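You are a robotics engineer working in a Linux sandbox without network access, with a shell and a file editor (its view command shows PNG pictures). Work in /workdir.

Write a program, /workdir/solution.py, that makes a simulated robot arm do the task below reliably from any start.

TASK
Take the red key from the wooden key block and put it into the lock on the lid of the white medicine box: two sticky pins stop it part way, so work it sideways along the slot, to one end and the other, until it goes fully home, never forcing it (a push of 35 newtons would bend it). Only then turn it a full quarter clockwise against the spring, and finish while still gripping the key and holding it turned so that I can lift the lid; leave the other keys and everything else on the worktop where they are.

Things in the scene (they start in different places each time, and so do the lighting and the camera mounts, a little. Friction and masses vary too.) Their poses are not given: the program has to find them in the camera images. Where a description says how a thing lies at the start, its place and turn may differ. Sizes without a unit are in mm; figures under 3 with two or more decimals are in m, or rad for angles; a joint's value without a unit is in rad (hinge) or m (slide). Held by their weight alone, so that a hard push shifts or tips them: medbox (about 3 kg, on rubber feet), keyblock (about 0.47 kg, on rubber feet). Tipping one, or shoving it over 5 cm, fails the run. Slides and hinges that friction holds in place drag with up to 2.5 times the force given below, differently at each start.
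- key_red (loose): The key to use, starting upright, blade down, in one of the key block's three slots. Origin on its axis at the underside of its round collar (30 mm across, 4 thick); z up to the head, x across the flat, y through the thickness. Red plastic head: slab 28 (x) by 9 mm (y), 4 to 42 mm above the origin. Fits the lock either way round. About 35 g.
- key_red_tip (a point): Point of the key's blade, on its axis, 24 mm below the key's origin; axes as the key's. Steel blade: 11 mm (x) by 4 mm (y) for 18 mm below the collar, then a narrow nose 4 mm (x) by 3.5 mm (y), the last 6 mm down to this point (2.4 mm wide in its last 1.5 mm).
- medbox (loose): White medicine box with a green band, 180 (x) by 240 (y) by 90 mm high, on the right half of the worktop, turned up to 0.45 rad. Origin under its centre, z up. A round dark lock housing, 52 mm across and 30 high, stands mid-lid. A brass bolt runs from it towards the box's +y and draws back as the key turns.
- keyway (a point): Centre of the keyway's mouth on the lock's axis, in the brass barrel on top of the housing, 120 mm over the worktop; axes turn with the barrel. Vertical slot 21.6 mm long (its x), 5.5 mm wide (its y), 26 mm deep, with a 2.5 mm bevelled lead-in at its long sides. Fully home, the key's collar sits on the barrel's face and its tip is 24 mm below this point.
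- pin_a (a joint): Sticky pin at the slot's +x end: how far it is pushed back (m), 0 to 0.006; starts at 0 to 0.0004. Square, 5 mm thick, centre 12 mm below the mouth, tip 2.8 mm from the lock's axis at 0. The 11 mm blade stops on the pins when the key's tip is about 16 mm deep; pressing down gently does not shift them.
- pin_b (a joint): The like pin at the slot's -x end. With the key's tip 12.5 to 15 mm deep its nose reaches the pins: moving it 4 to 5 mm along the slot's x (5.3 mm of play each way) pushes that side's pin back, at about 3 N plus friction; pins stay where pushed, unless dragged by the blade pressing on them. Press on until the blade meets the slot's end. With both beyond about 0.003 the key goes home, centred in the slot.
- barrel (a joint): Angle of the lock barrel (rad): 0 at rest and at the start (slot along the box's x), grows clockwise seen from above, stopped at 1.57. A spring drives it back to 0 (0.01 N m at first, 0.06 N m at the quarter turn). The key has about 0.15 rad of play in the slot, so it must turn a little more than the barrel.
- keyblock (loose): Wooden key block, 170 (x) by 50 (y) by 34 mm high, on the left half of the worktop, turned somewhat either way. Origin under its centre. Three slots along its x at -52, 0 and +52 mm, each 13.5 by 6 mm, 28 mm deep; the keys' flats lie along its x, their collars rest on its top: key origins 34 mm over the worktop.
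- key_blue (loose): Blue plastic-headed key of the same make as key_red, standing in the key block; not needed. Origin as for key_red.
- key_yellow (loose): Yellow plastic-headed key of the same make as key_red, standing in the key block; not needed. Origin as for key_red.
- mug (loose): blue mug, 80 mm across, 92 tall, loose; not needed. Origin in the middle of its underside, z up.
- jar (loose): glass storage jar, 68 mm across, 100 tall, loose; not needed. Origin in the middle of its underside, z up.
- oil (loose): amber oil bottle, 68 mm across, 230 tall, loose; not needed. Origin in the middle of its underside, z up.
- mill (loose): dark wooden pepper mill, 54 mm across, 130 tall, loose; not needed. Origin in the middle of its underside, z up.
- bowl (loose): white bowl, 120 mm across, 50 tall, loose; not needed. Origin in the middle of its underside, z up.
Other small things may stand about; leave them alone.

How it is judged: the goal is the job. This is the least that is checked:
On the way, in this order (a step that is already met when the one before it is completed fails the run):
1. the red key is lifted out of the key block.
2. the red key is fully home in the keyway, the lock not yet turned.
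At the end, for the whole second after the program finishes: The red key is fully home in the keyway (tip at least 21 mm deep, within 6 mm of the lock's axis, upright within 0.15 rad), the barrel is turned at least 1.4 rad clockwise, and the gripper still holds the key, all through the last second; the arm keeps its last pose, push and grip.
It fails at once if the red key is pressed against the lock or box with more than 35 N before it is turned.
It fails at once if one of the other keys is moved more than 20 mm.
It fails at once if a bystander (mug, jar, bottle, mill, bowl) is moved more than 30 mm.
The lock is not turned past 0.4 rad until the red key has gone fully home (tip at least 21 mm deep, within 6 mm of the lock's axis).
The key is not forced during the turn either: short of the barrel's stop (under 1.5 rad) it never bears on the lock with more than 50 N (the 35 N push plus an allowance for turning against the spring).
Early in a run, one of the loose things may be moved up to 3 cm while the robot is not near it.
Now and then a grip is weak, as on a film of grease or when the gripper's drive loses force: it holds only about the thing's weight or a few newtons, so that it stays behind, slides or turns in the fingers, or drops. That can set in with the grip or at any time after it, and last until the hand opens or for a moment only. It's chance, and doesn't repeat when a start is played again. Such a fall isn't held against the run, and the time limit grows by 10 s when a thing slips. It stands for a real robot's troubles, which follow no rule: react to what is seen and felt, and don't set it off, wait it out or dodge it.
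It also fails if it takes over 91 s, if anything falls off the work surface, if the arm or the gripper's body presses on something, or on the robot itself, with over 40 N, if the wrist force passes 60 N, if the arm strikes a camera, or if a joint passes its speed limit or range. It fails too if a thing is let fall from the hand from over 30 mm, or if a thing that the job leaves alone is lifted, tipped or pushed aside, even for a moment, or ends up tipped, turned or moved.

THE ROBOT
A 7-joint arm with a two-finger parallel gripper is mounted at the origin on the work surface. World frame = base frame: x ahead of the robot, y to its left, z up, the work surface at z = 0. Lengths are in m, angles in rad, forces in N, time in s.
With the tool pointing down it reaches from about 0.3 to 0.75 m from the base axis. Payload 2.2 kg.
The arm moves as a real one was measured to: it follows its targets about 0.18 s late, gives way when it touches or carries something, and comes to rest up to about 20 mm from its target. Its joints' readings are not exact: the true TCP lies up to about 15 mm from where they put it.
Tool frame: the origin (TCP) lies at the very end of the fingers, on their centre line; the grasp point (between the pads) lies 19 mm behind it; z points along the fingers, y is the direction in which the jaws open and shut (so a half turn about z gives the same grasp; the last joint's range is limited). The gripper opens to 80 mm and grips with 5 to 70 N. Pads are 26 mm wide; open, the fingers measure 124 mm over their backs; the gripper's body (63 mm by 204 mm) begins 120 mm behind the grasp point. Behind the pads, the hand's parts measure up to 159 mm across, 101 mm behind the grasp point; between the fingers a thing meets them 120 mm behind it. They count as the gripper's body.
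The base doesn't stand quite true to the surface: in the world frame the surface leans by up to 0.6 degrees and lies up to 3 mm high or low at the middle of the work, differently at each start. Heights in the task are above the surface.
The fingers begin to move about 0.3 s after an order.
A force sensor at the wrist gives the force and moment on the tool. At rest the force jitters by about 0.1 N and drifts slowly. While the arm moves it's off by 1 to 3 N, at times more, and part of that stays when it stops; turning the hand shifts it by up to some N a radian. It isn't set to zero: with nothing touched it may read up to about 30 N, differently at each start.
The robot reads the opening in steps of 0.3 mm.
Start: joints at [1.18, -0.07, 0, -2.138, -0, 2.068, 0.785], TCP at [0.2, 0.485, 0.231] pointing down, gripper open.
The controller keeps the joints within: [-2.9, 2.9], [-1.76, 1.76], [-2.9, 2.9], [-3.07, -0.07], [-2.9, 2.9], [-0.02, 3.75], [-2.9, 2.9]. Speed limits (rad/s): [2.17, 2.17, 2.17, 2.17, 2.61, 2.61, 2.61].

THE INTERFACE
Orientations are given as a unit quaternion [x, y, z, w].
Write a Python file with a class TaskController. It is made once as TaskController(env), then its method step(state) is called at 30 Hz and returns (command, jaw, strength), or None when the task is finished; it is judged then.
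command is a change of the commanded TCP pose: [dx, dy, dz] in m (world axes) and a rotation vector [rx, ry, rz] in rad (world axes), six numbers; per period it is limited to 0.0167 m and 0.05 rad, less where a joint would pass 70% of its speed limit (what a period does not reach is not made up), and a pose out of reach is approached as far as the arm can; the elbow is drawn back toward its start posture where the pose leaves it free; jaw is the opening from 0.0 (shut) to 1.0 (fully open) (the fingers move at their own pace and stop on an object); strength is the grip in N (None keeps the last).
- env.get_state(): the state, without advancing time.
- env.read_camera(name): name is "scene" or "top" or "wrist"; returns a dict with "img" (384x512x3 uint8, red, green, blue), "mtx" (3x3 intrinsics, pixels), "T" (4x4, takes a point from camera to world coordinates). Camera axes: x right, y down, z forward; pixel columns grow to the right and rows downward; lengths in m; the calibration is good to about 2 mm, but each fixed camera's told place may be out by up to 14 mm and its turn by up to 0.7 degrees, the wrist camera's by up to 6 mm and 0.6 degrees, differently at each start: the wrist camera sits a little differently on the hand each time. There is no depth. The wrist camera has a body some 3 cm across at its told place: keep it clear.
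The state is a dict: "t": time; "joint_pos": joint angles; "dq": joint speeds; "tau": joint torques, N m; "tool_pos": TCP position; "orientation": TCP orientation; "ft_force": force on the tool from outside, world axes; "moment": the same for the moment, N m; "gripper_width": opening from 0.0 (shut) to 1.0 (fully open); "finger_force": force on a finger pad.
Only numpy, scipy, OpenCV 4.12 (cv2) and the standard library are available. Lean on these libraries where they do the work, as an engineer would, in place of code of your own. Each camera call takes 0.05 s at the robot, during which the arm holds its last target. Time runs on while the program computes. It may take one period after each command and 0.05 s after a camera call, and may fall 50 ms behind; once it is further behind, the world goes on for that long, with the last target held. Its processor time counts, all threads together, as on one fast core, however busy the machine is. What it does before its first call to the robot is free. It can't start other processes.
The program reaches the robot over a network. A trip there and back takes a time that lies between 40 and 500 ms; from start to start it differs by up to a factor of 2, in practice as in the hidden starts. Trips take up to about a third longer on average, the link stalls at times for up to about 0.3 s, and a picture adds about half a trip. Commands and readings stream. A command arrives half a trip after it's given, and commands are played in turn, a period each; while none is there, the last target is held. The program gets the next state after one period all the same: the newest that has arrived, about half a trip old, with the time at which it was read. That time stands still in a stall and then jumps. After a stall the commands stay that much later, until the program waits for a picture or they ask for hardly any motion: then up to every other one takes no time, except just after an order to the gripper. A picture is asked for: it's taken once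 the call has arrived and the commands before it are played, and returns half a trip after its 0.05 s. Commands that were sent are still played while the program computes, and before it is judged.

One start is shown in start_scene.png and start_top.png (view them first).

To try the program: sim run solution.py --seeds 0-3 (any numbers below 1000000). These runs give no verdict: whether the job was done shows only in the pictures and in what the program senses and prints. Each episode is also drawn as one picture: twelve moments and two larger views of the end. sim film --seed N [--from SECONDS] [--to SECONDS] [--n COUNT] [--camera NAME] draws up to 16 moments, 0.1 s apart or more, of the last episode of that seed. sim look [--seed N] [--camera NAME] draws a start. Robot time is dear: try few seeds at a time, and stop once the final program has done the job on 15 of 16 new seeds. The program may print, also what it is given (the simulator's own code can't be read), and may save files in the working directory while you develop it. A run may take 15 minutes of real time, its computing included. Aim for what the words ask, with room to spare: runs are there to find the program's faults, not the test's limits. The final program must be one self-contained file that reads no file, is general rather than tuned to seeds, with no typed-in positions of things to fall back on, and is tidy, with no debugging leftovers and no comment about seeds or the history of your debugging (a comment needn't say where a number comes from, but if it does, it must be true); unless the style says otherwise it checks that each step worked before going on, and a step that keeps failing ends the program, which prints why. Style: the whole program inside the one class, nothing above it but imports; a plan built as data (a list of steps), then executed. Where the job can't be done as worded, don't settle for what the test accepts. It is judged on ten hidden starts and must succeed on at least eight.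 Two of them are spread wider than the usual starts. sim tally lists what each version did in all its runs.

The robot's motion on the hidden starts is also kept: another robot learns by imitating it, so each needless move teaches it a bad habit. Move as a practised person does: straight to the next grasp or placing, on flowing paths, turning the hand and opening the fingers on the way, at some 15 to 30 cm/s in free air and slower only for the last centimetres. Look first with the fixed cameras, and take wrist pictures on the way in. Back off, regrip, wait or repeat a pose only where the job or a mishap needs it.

View /workdir/start_scene.png

View /workdir/start_top.png

```bash
cd /workdir; ls -la; sim --help; sim run --help; sim film --help; sim look --help; nproc; python3 -V
```

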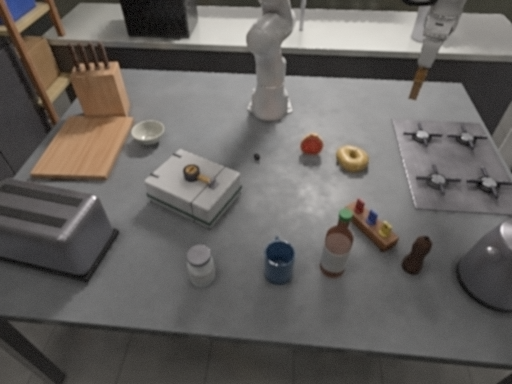

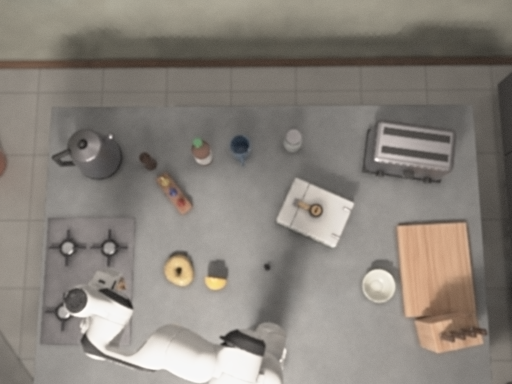

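```text
total 484
drwxr-xr-x  3 agent agent   4096 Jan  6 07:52 .
drwxr-xr-x 23 root  root    4096 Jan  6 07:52 ..
drwxr-xr-x  2 agent agent   4096 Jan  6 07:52 pics
-rw-r--r--  1 agent agent 249385 Jan  1  1970 start_scene.png
-rw-r--r--  1 agent agent 231675 Jan  1  1970 start_top.png
usage: sim [-h] {run,look,film,tally} ...

positional arguments:
  {run,look,film,tally}

options:
  -h, --help            show this help message and exit
usage: sim run [-h] [--seeds SEEDS] [--film] program

positional arguments:
  program

options:
  -h, --help     show this help message and exit
  --seeds SEEDS
  --film
usage: sim film [-h] [--seed SEED] [--from START] [--to STOP] [--n N]
                [--camera CAMERA]

options:
  -h, --help       show this help message and exit
  --seed SEED
  --from START
  --to STOP
  --n N
  --camera CAMERA
usage: sim look [-h] [--seed SEED] [--camera CAMERA]

options:
  -h, --help       show this help message and exit
  --seed SEED
  --camera CAMERA
4
Python 3.13.15
```

```bash
cd /workdir; sim look --seed 1; sim look --seed 1 --camera wrist; sim look --seed 2 --camera top; sim tally; ls -la pics; python3 -c "import scipy,numpy,cv2;print(scipy.__version__,numpy.__version__,cv2.__version__)"; pip list 2>/dev/null
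```

```text
picture: /workdir/pics/look_1.png
picture: /workdir/pics/look_2.png
picture: /workdir/pics/look_3.png
no runs yet
total 744
drwxr-xr-x 2 agent agent   4096 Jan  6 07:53 .
drwxr-xr-x 3 agent agent   4096 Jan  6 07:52 ..
-rw-r--r-- 1 agent agent 246492 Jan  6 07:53 look_1.png
-rw-r--r-- 1 agent agent 267560 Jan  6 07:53 look_2.png
-rw-r--r-- 1 agent agent 231135 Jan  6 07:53 look_3.png
1.16.1 2.3.5 4.12.0
```

View /workdir/pics/look_1.png

View /workdir/pics/look_2.png

View /workdir/pics/look_3.png

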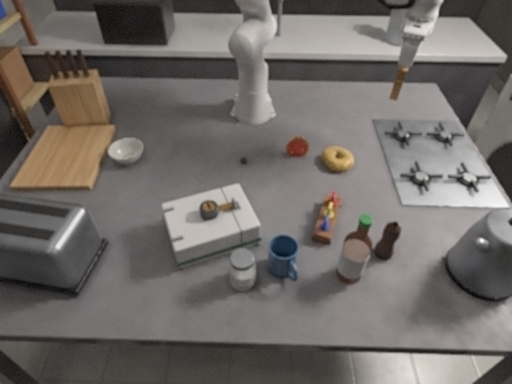

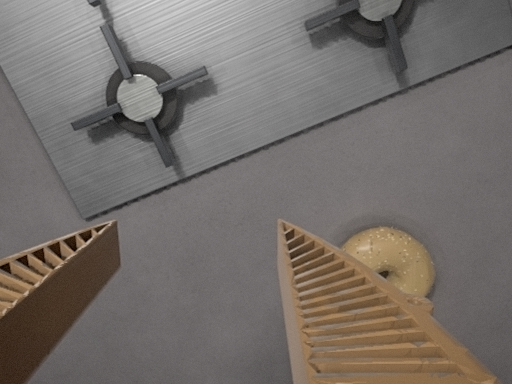

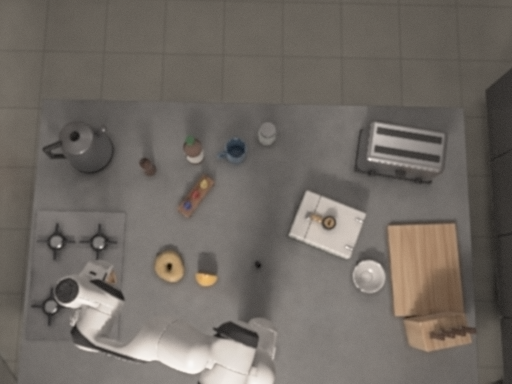

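```bash
cd /workdir; mkdir -p dev data; cat > dev/probe0.py <<'E'
import numpy as np, pickle, time, os
class TaskController:
    def __init__(s, env):
        s.env=env
        d={'state':env.get_state()}
        for n in ['scene','top','wrist']:
            d[n]=env.read_camera(n); print(n, env.get_state()['t'])
        np.set_printoptions(precision=4,suppress=True)
        i=0
        while os.path.exists(f'/workdir/data/p0_{i}.pkl'): i+=1
        pickle.dump(d,open(f'/workdir/data/p0_{i}.pkl','wb'))
        if i==0:
            print(d['state'])
            for n in ['scene','top','wrist']: print(n,d[n]['mtx'],d[n]['T'],d[n].keys())
    def step(s,st): return None
E
time sim run dev/probe0.py --seeds 0-0; ls data
```

```text
seed 0: ran (2.22 s)
  peaks (forces smoothed over 0.04 s; joint_speed as a share of its limit): {'wrist_N': 0.04, 'joint_speed': 0.0}
  printed:
    scene 0.225
    top 0.5333
    wrist 0.8333
    {'t': 0.0, 'joint_pos': array([ 1.18  , -0.0642,  0.    , -2.138 , -0.    ,  2.0679,  0.785 ]), 'dq': array([-0.0006, -0.0002, -0.0006, -0.0006,  0.0002,  0.0013,  0.0001]), 'tau': array([ -0.0677, -28.9567,  -0.1315,  23.1443,   0.5582,   2.5246,
             0.0115]), 'tool_pos': array([0.1998, 0.4849, 0.228 ]), 'orientation': array([ 0.8309,  0.5564, -0.0024,  0.0016]), 'ft_force': array([ 2.7727,  5.0229, -8.3939]), 'moment': array([ 0.1225, -0.1654, -0.0603]), 'finger_force': 0.0, 'gripper_width': 0.9999254658385093}
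    scene [[371.6256   0.     252.4   ]
     [  0.     371.6256 189.7955]
     [  0.       0.       1.    ]] [[-0.0646  0.7156 -0.6955  1.3167]
     [ 0.9978  0.0582 -0.0328  0.0451]
     [ 0.017  -0.6961 -0.7178  0.9134]
     [ 0.      0.      0.      1.    ]] dict_keys(['img', 'mtx', 'T'])
    top [[525.9964   0.     254.6909]
     [  0.     525.9964 199.2819]
     [  0.       0.       1.    ]] [[-0.013  -0.9854  0.1696  0.22  ]
     [-0.9999  0.0138  0.0037 -0.0168]
     [-0.006  -0.1695 -0.9855  2.0024]
     [ 0.      0.      0.      1.    ]] dict_keys(['img', 'mtx', 'T'])
    wrist [[384.1065   0.     255.0142]
     [  0.     384.1065 192.203 ]
     [  0.       0.       1.    ]] [[ 0.9246 -0.3706 -0.0878  0.2497]
     [-0.3808 -0.8993 -0.2151  0.5373]
     [ 0.0008  0.2323 -0.9726  0.4125]
     [ 0.      0.      0.      1.    ]] dict_keys(['img', 'mtx', 'T'])
1 run
p0_0.pkl

real	0m3.392s
user	0m0.021s
sys	0m0.008s
```

```bash
cd /workdir; cat > dev/probe0.py <<'E'
import numpy as np, pickle, zlib
class TaskController:
    def __init__(s, env):
        d={'state':env.get_state()}
        for n in ['scene','top','wrist']:
            d[n]=env.read_camera(n)
        h=zlib.crc32(d['top']['mtx'].tobytes())
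        pickle.dump(d,open(f'/workdir/data/p0_{h}.pkl','wb'))
        print('ID',h,env.get_state()['t'])
    def step(s,st): return None
E
sim run dev/probe0.py --seeds 1-11 > /tmp/o.txt; grep -E "seed|ID" /tmp/o.txt | paste - - | while read a s r t u i h tt; do mv data/p0_$h.pkl data/p0_${s%:}.pkl; echo $s $tt; done; ls data
cat > dev/mont.py <<'E'
import pickle,cv2,numpy as np
for cam,box in [('top',(110,110,390,300)),('scene',(130,130,440,310))]:
    ims=[]
    for i in range(12):
        d=pickle.load(open(f'data/p0_{i}.pkl','rb'))
        im=d[cam]['img'][box[1]:box[3],box[0]:box[2],::-1]
        ims.append(cv2.resize(im,None,fx=2,fy=2,interpolation=cv2.INTER_CUBIC))
    cv2.imwrite(f'/tmp/{cam}.png',np.vstack([np.hstack(ims[i:i+3]) for i in range(0,12,3)]))
E
python3 dev/mont.py
```

```text
1: 0.9167
2: 1.0167
3: 0.65
4: 0.9167
5: 0.9417
6: 0.7
7: 0.7833
8: 0.7667
9: 0.6
10: 0.7083
11: 0.7917
p0_0.pkl
p0_1.pkl
mv: cannot stat 'data/p0_4058021700.pkl': No such file or directory
mv: cannot stat 'data/p0_4058021700.pkl': No such file or directory
mv: cannot stat 'data/p0_4058021700.pkl': No such file or directory
mv: cannot stat 'data/p0_4058021700.pkl': No such file or directory
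mv: cannot stat 'data/p0_4058021700.pkl': No such file or directory
mv: cannot stat 'data/p0_4058021700.pkl': No such file or directory
mv: cannot stat 'data/p0_4058021700.pkl': No such file or directory
mv: cannot stat 'data/p0_4058021700.pkl': No such file or directory
mv: cannot stat 'data/p0_4058021700.pkl': No such file or directory
mv: cannot stat 'data/p0_4058021700.pkl': No such file or directory
Traceback (most recent call last):
  File "/workdir/dev/mont.py", line 5, in <module>
    d=pickle.load(open(f'data/p0_{i}.pkl','rb'))
                  ~~~~^^^^^^^^^^^^^^^^^^^^^^^^^
FileNotFoundError: [Errno 2] No such file or directory: 'data/p0_2.pkl'
```

```bash
cd /workdir; sed -i "s/d\['top'\]\['mtx'\]/d['top']['T']/" dev/probe0.py
sim run dev/probe0.py --seeds 1-11 > /tmp/o.txt; grep -E "seed|ID" /tmp/o.txt | paste - - | while read a s r t u i h tt; do mv data/p0_$h.pkl data/p0_${s%:}.pkl; echo $s $tt; done; ls data; python3 dev/mont.py
```

View /tmp/top.png

View /tmp/scene.png

```text
1: 0.9167
2: 1.0167
3: 0.65
4: 0.9167
5: 0.9417
6: 0.7
7: 0.7833
8: 0.7667
9: 0.6
10: 0.7083
11: 0.7917
p0_0.pkl
p0_1.pkl
p0_10.pkl
p0_11.pkl
p0_2.pkl
p0_3.pkl
p0_4.pkl
p0_5.pkl
p0_6.pkl
p0_7.pkl
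p0_8.pkl
p0_9.pkl
```

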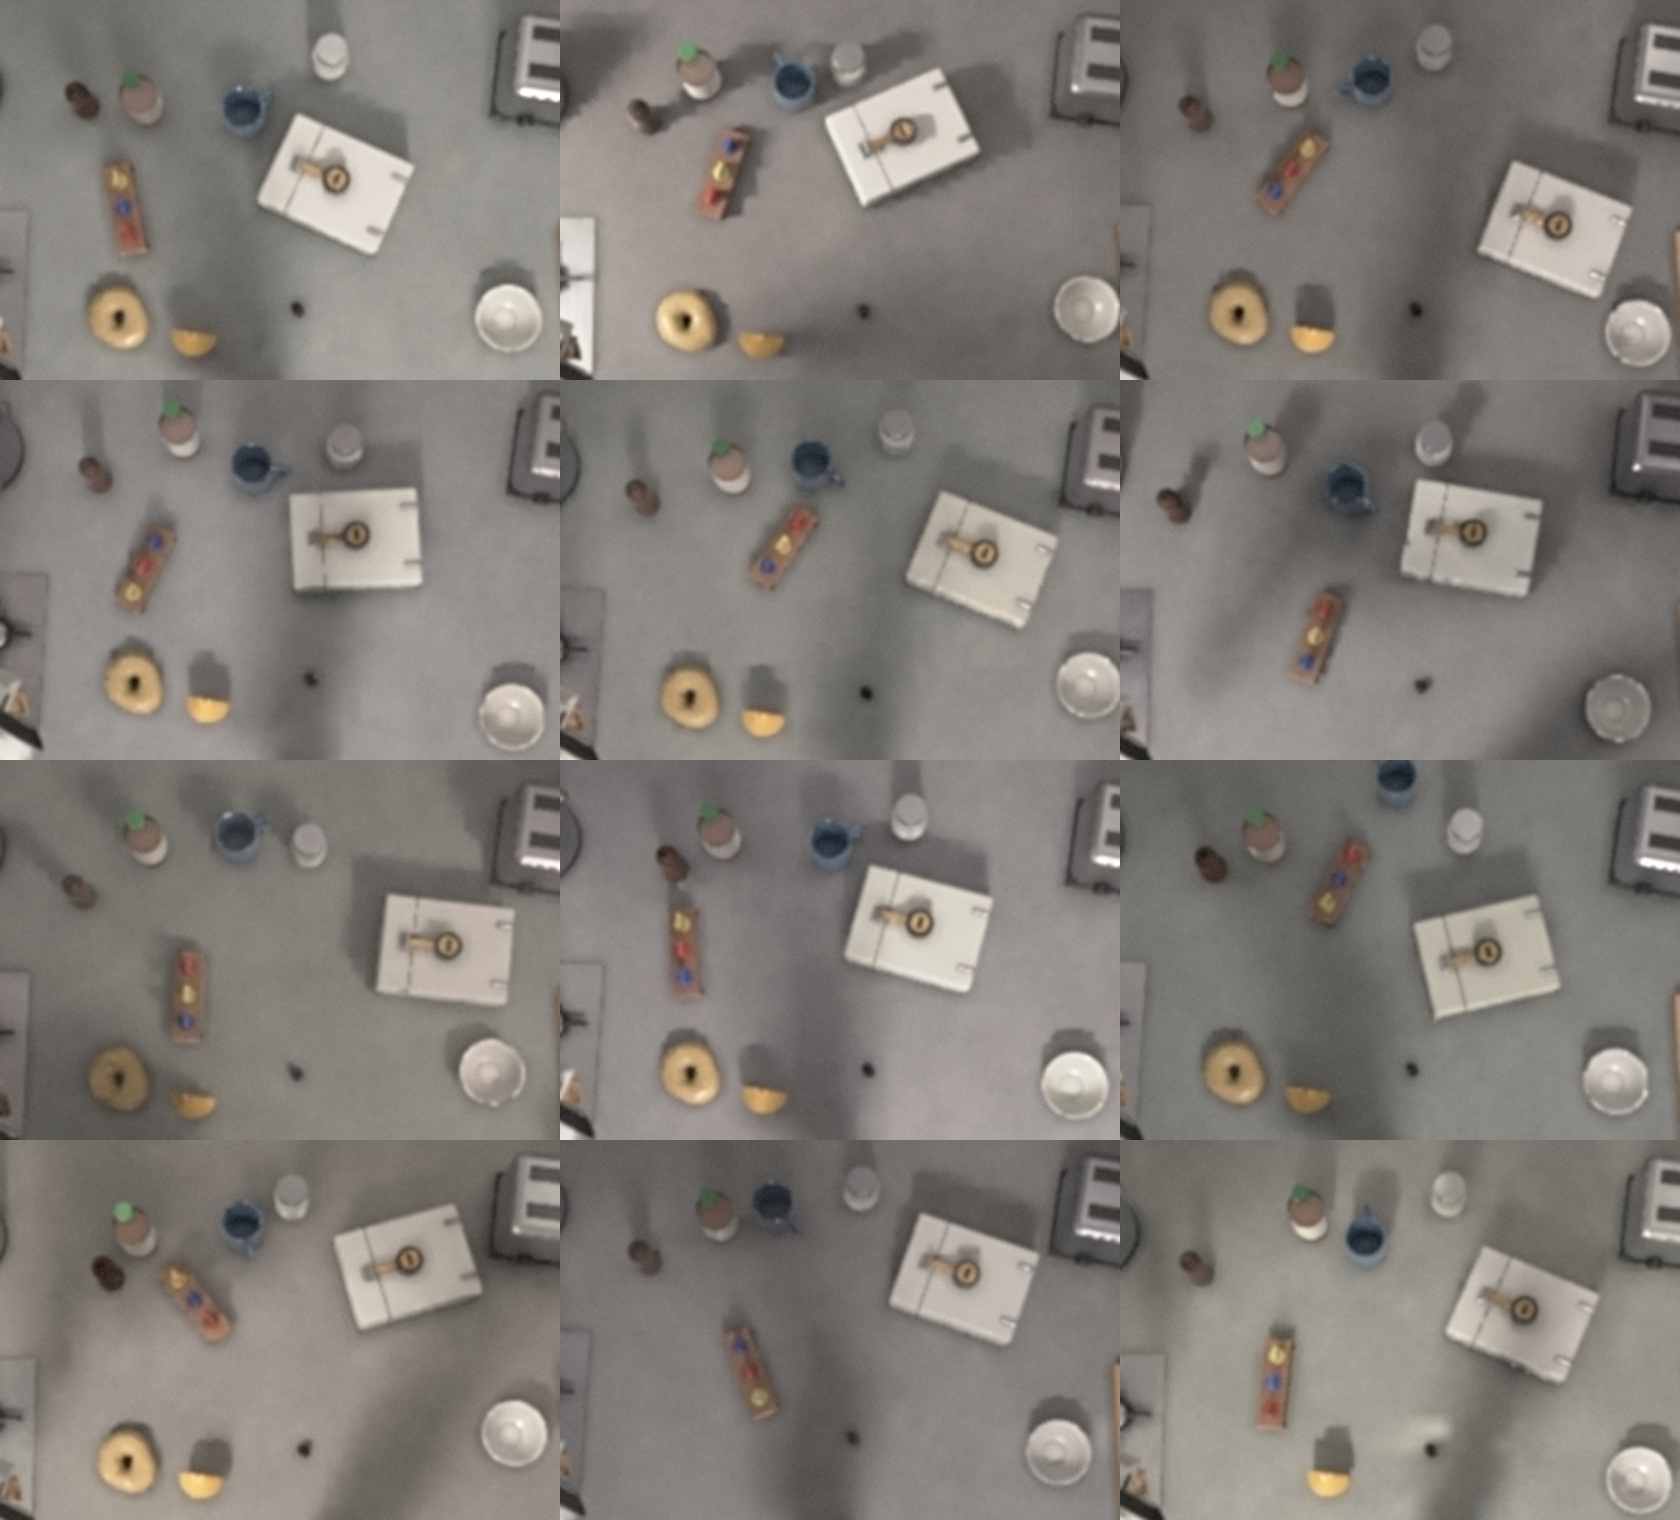

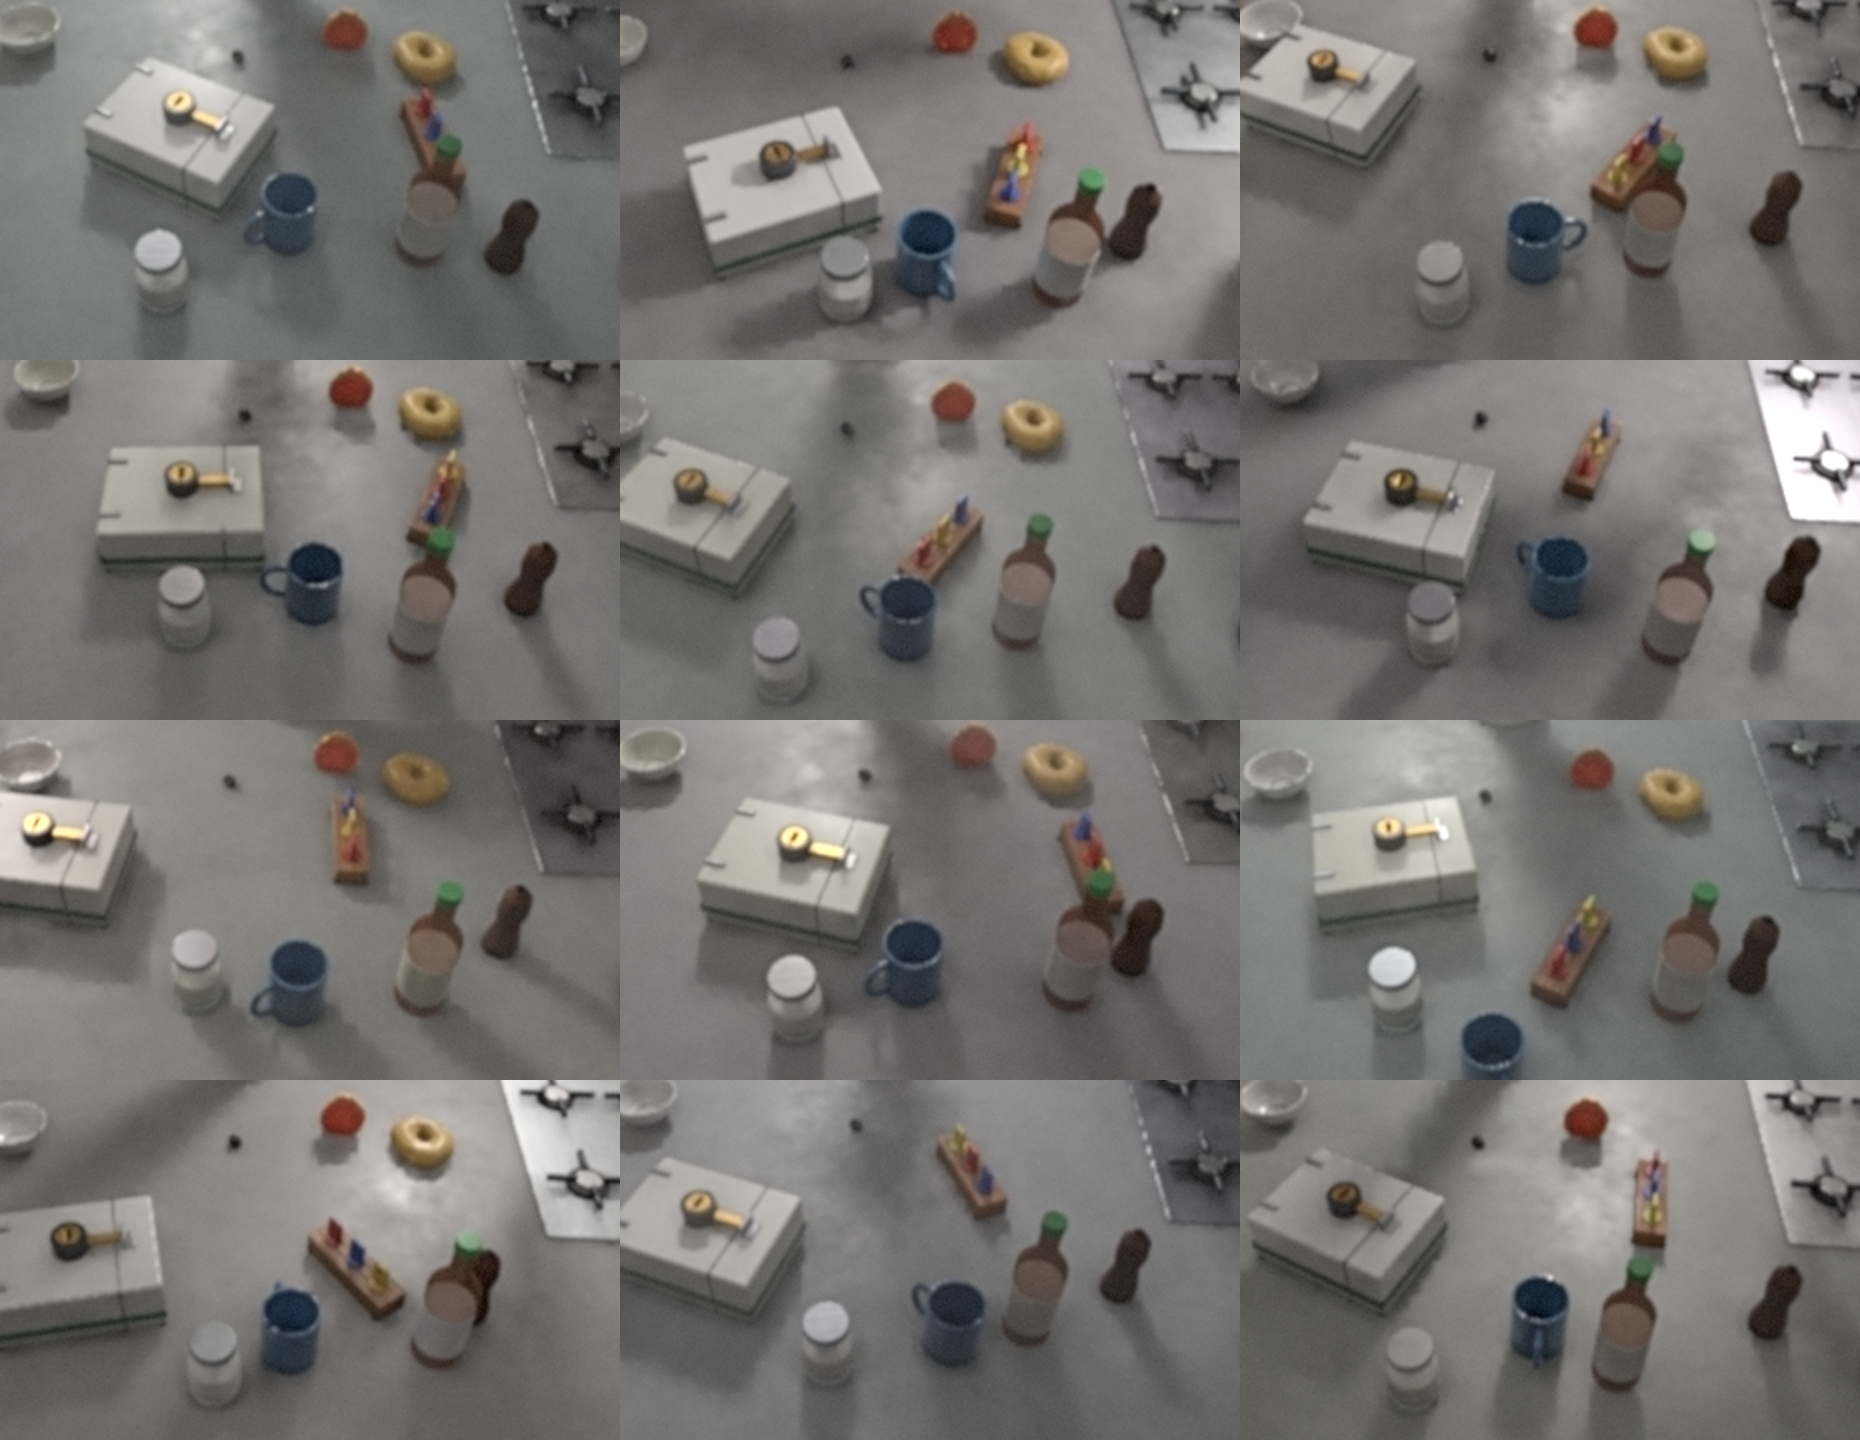

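```bash
cd /workdir; cat > dev/coarse.py <<'E'
import pickle,cv2,numpy as np,time,itertools
from scipy import ndimage
class C:
    @staticmethod
    def project(pic,pts):
        cam=(np.asarray(pts)-pic['T'][:3,3])@pic['T'][:3,:3]@pic['mtx'].T
        return cam[...,:2]/cam[...,2:]
    def plan_view(s,pic,corner,size,z,cell):
        n=(np.array(size)/cell).astype(int)
        i,j=np.mgrid[:n[0],:n[1]]
        pts=np.dstack([corner[0]+i*cell,corner[1]+j*cell,np.full(i.shape,z)])
        uv=s.project(pic,pts).astype(np.float32)
        rgb=cv2.remap(pic['img'],uv,None,cv2.INTER_LINEAR,borderMode=cv2.BORDER_REPLICATE)
        return cv2.cvtColor(rgb.astype(np.float32)/255,cv2.COLOR_RGB2Lab),pts,rgb
    def best_rect(s,field,cell,half,margin,yaws):
        r=int((np.hypot(*half)+margin*1.5)/cell)
        x,y=np.mgrid[-r:r+1,-r:r+1]*cell
        best=(-np.inf,)
        for yaw in yaws:
            c,sn=np.cos(yaw),np.sin(yaw)
            out=np.maximum(abs(c*x+sn*y)-half[0],abs(c*y-sn*x)-half[1])
            ins=np.clip(.5-out/cell,0,1); rim=np.clip(.5-(out-margin)/cell,0,1)-ins
            sc=cv2.filter2D(field,-1,(ins/ins.sum()-rim/rim.sum()).astype(np.float32))
            _,v,_,(j,i)=cv2.minMaxLoc(sc)
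            if v>best[0]: best=(v,(i,j),yaw)
        return best
    def block(s,pic):
        cell=.004
        lab,pts,rgb=s.plan_view(pic,(.2,-.15),(.65,.7),.04,cell)
        ab=lab[...,1:]-np.median(lab[...,1:],axis=(0,1))
        f=np.clip(np.linalg.norm(ab,axis=2)/14,0,1)
        v,ij,yaw=s.best_rect(f,cell,(.085,.025),.015,np.arange(-1.5,1.6,.1))
        c=pts[ij]
        u=np.array([np.cos(yaw),np.sin(yaw),0])
        slots=[c+u*k*.052+[0,0,.012] for k in(-1,0,1)]
        lab=cv2.cvtColor(cv2.GaussianBlur(pic['img'],(0,0),1).astype(np.float32)/255,cv2.COLOR_RGB2Lab)
        col=np.array([cv2.getRectSubPix(lab,(1,1),tuple(s.project(pic,p)))[0,0] for p in slots])
        return v,c,yaw,slots,col
    def box(s,pic):
        cell=.005
        lab,pts,rgb=s.plan_view(pic,(.2,-.6),(.7,.8),.09,cell)
        f=np.clip((lab[...,0]-np.median(lab[...,0]))/15,0,1)
        v,ij,yaw=s.best_rect(f,cell,(.09,.12),.02,np.arange(-.9,.91,.05))
        return v,pts[ij],yaw
    def bottle(s,pic):
        lab,pts,rgb=s.plan_view(pic,(.2,-.3),(.7,.9),.225,.004)
        g=cv2.GaussianBlur(np.median(lab[...,1])-lab[...,1],(0,0),1.5)
        _,v,_,(j,i)=cv2.minMaxLoc(g)
        return v,pts[i,j]
if __name__=='__main__':
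  np.set_printoptions(precision=3,suppress=True)
  s=C()
  for i in range(12):
    d=pickle.load(open(f'data/p0_{i}.pkl','rb'));t=time.process_time()
    v,c,yaw,slots,col=s.block(d['top']); b=s.box(d['top']); o=s.bottle(d['top'])
    print(i,'%.2f'%v,c[:2],'%.2f'%yaw,col[:,1:].round().astype(int).tolist(),'| %.2f'%b[0],b[1][:2],'%.2f'%b[2],'| %.0f'%o[0],o[1][:2],'%.3f'%min(np.linalg.norm((p-o[1])[:2]) for p in slots),'%.2f'%(time.process_time()-t))
E
python3 dev/coarse.py
```

```text
0 0.61 [0.504 0.302] 0.20 [[27, 16], [7, -15], [0, 27]] | 0.76 [ 0.54  -0.095] -0.45 | 12 [0.708 0.268] 0.159 0.35
1 0.60 [0.56 0.27] -0.30 [[28, 17], [0, 28], [8, -15]] | 0.76 [ 0.62  -0.075] 0.40 | 21 [0.748 0.304] 0.147 0.11
2 0.59 [0.58  0.222] -0.60 [[7, -13], [23, 15], [3, 26]] | 0.73 [ 0.47  -0.275] -0.35 | 13 [0.748 0.232] 0.131 0.10
3 0.60 [0.508 0.282] -0.40 [[4, 27], [25, 15], [6, -13]] | 0.67 [ 0.565 -0.115] 0.05 | 15 [0.768 0.224] 0.215 0.11
4 0.61 [0.572 0.138] -0.60 [[7, -13], [4, 28], [25, 16]] | 0.71 [ 0.54  -0.235] -0.40 | 11 [0.716 0.24 ] 0.166 0.12
5 0.60 [0.4  0.17] -0.30 [[7, -16], [2, 25], [21, 13]] | 0.77 [ 0.575 -0.12 ] -0.20 | 17 [0.752 0.26 ] 0.320 0.11
6 0.58 [0.448 0.17 ] 0.00 [[5, -10], [1, 25], [21, 14]] | 0.75 [ 0.535 -0.31 ] -0.10 | 14 [0.736 0.256] 0.251 0.11
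7 0.60 [0.528 0.33 ] 0.10 [[9, -20], [29, 16], [2, 25]] | 0.72 [ 0.575 -0.115] -0.25 | 15 [0.744 0.268] 0.177 0.11
8 0.57 [0.664 0.114] -0.50 [[0, 22], [5, -11], [22, 13]] | 0.77 [ 0.52  -0.165] 0.25 | 13 [0.736 0.256] 0.159 0.10
9 0.58 [0.612 0.182] 0.70 [[22, 16], [6, -10], [5, 25]] | 0.75 [ 0.66 -0.22] 0.25 | 20 [0.744 0.292] 0.120 0.10
10 0.56 [0.42  0.182] 0.40 [[-1, 22], [18, 12], [6, -10]] | 0.72 [ 0.605 -0.215] -0.30 | 10 [0.716 0.252] 0.253 0.12
11 0.65 [0.416 0.27 ] -0.10 [[25, 16], [8, -20], [-1, 30]] | 0.55 [ 0.535 -0.195] -0.40 | 12 [0.732 0.208] 0.270 0.12
```

```bash
cd /workdir; (sed '/^if __name__/,$d' dev/coarse.py; cat <<'E'
from scipy.spatial.transform import Rotation as R
import zlib
class TaskController(C):
    def __init__(s,env):
        s.env=env; s.st=env.get_state(); s.log=[]; s.pics=[]
        s.p=s.st['tool_pos'].copy(); s.R=R.from_quat(s.st['orientation']); s.jaw=1.; s.g=s.run()
    def down(s,yaw): return R.from_euler('z',yaw)*R.from_euler('x',np.pi)
    def move(s,p,rot,T):
        n=int(T*30); p0=s.p.copy(); r0=s.R; rv=(rot*r0.inv()).as_rotvec()
        for k in range(1,n+1):
            u=k/n; u=u**3*(10-15*u+6*u*u)
            yield p0+(np.array(p)-p0)*u, R.from_rotvec(rv*u)*r0
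    def wait(s,T):
        for k in range(int(T*30)): yield s.p,s.R
    def pic(s):
        p=s.env.read_camera('wrist'); p['state']=s.env.get_state(); s.pics.append(p)
    def run(s):
        top=s.env.read_camera('top'); s.id=zlib.crc32(top['T'].tobytes()); print('ID',s.id)
        v,c,yaw,slots,col=s.block(top); k=slots[np.argmax(col[:,1])]; _,b,by=s.box(top)
        s.jaw=.5
        yield from s.move([k[0]-.02,k[1],.17],s.down(yaw),2); s.pic()
        yield from s.wait(1); s.pic()
        yield from s.move([k[0],k[1],.11],s.R,1); yield from s.wait(1); s.pic()
        p=s.p.copy()
        for ax in range(3):
            for d in (.012,-.012,0):
                q=p.copy(); q[ax]+=d; p0=s.p.copy(); n=int(abs(q[ax]-p0[ax])/.015*30)
                for i in range(1,n+1): yield p0+(q-p0)*i/n,s.R
                yield from s.wait(.5)
        s.jaw=0.11
        yield from s.move([k[0],k[1],.2],s.R,1)
        yield from s.move([b[0]-.03,b[1],.2],s.down(by),2); yield from s.wait(1); s.pic()
        yield from s.move([b[0]-.02,b[1],.165],s.down(by),1); yield from s.wait(1); s.pic()
        s.jaw=0
        yield from s.move([b[0],b[1],.165],s.down(by),1); yield from s.wait(1); s.pic()
        yield from s.move(s.p,s.down(by-1.7),2); yield from s.wait(1); s.pic()
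    def step(s,st):
        s.st=st
        try: p,r=next(s.g)
        except StopIteration:
            pickle.dump((s.log,s.pics),open(f'/workdir/data/p1_{s.id}.pkl','wb')); return None
        cmd=np.r_[p-s.p,(r*s.R.inv()).as_rotvec()]; s.p=np.array(p); s.R=r
        s.log.append(dict(st,cp=s.p.copy(),cq=r.as_quat()))
        return cmd,s.jaw,20
E
) > dev/probe1.py; time sim run dev/probe1.py --seeds 0-1; python3 -c "import matplotlib"
```

```text
seed 0: ran (34.04 s, 0.15 s of it while the program computed)
  peaks (forces smoothed over 0.04 s; joint_speed as a share of its limit): {'wrist_N': 1.06, 'joint_speed': 0.57}
  printed:
    ID 3759756807
seed 1: ran (34.21 s, 0.16 s of it while the program computed)
  peaks (forces smoothed over 0.04 s; joint_speed as a share of its limit): {'wrist_N': 1.07, 'joint_speed': 0.57}
  printed:
    ID 1313894670
seed 0 drawn, picture: /workdir/pics/film_25_0.png
seed 1 drawn, picture: /workdir/pics/film_25_1.png
2 run

real	0m28.751s
user	0m0.031s
sys	0m0.004s
Traceback (most recent call last):
  File "<string>", line 1, in <module>
    import matplotlib
ModuleNotFoundError: No module named 'matplotlib'
```

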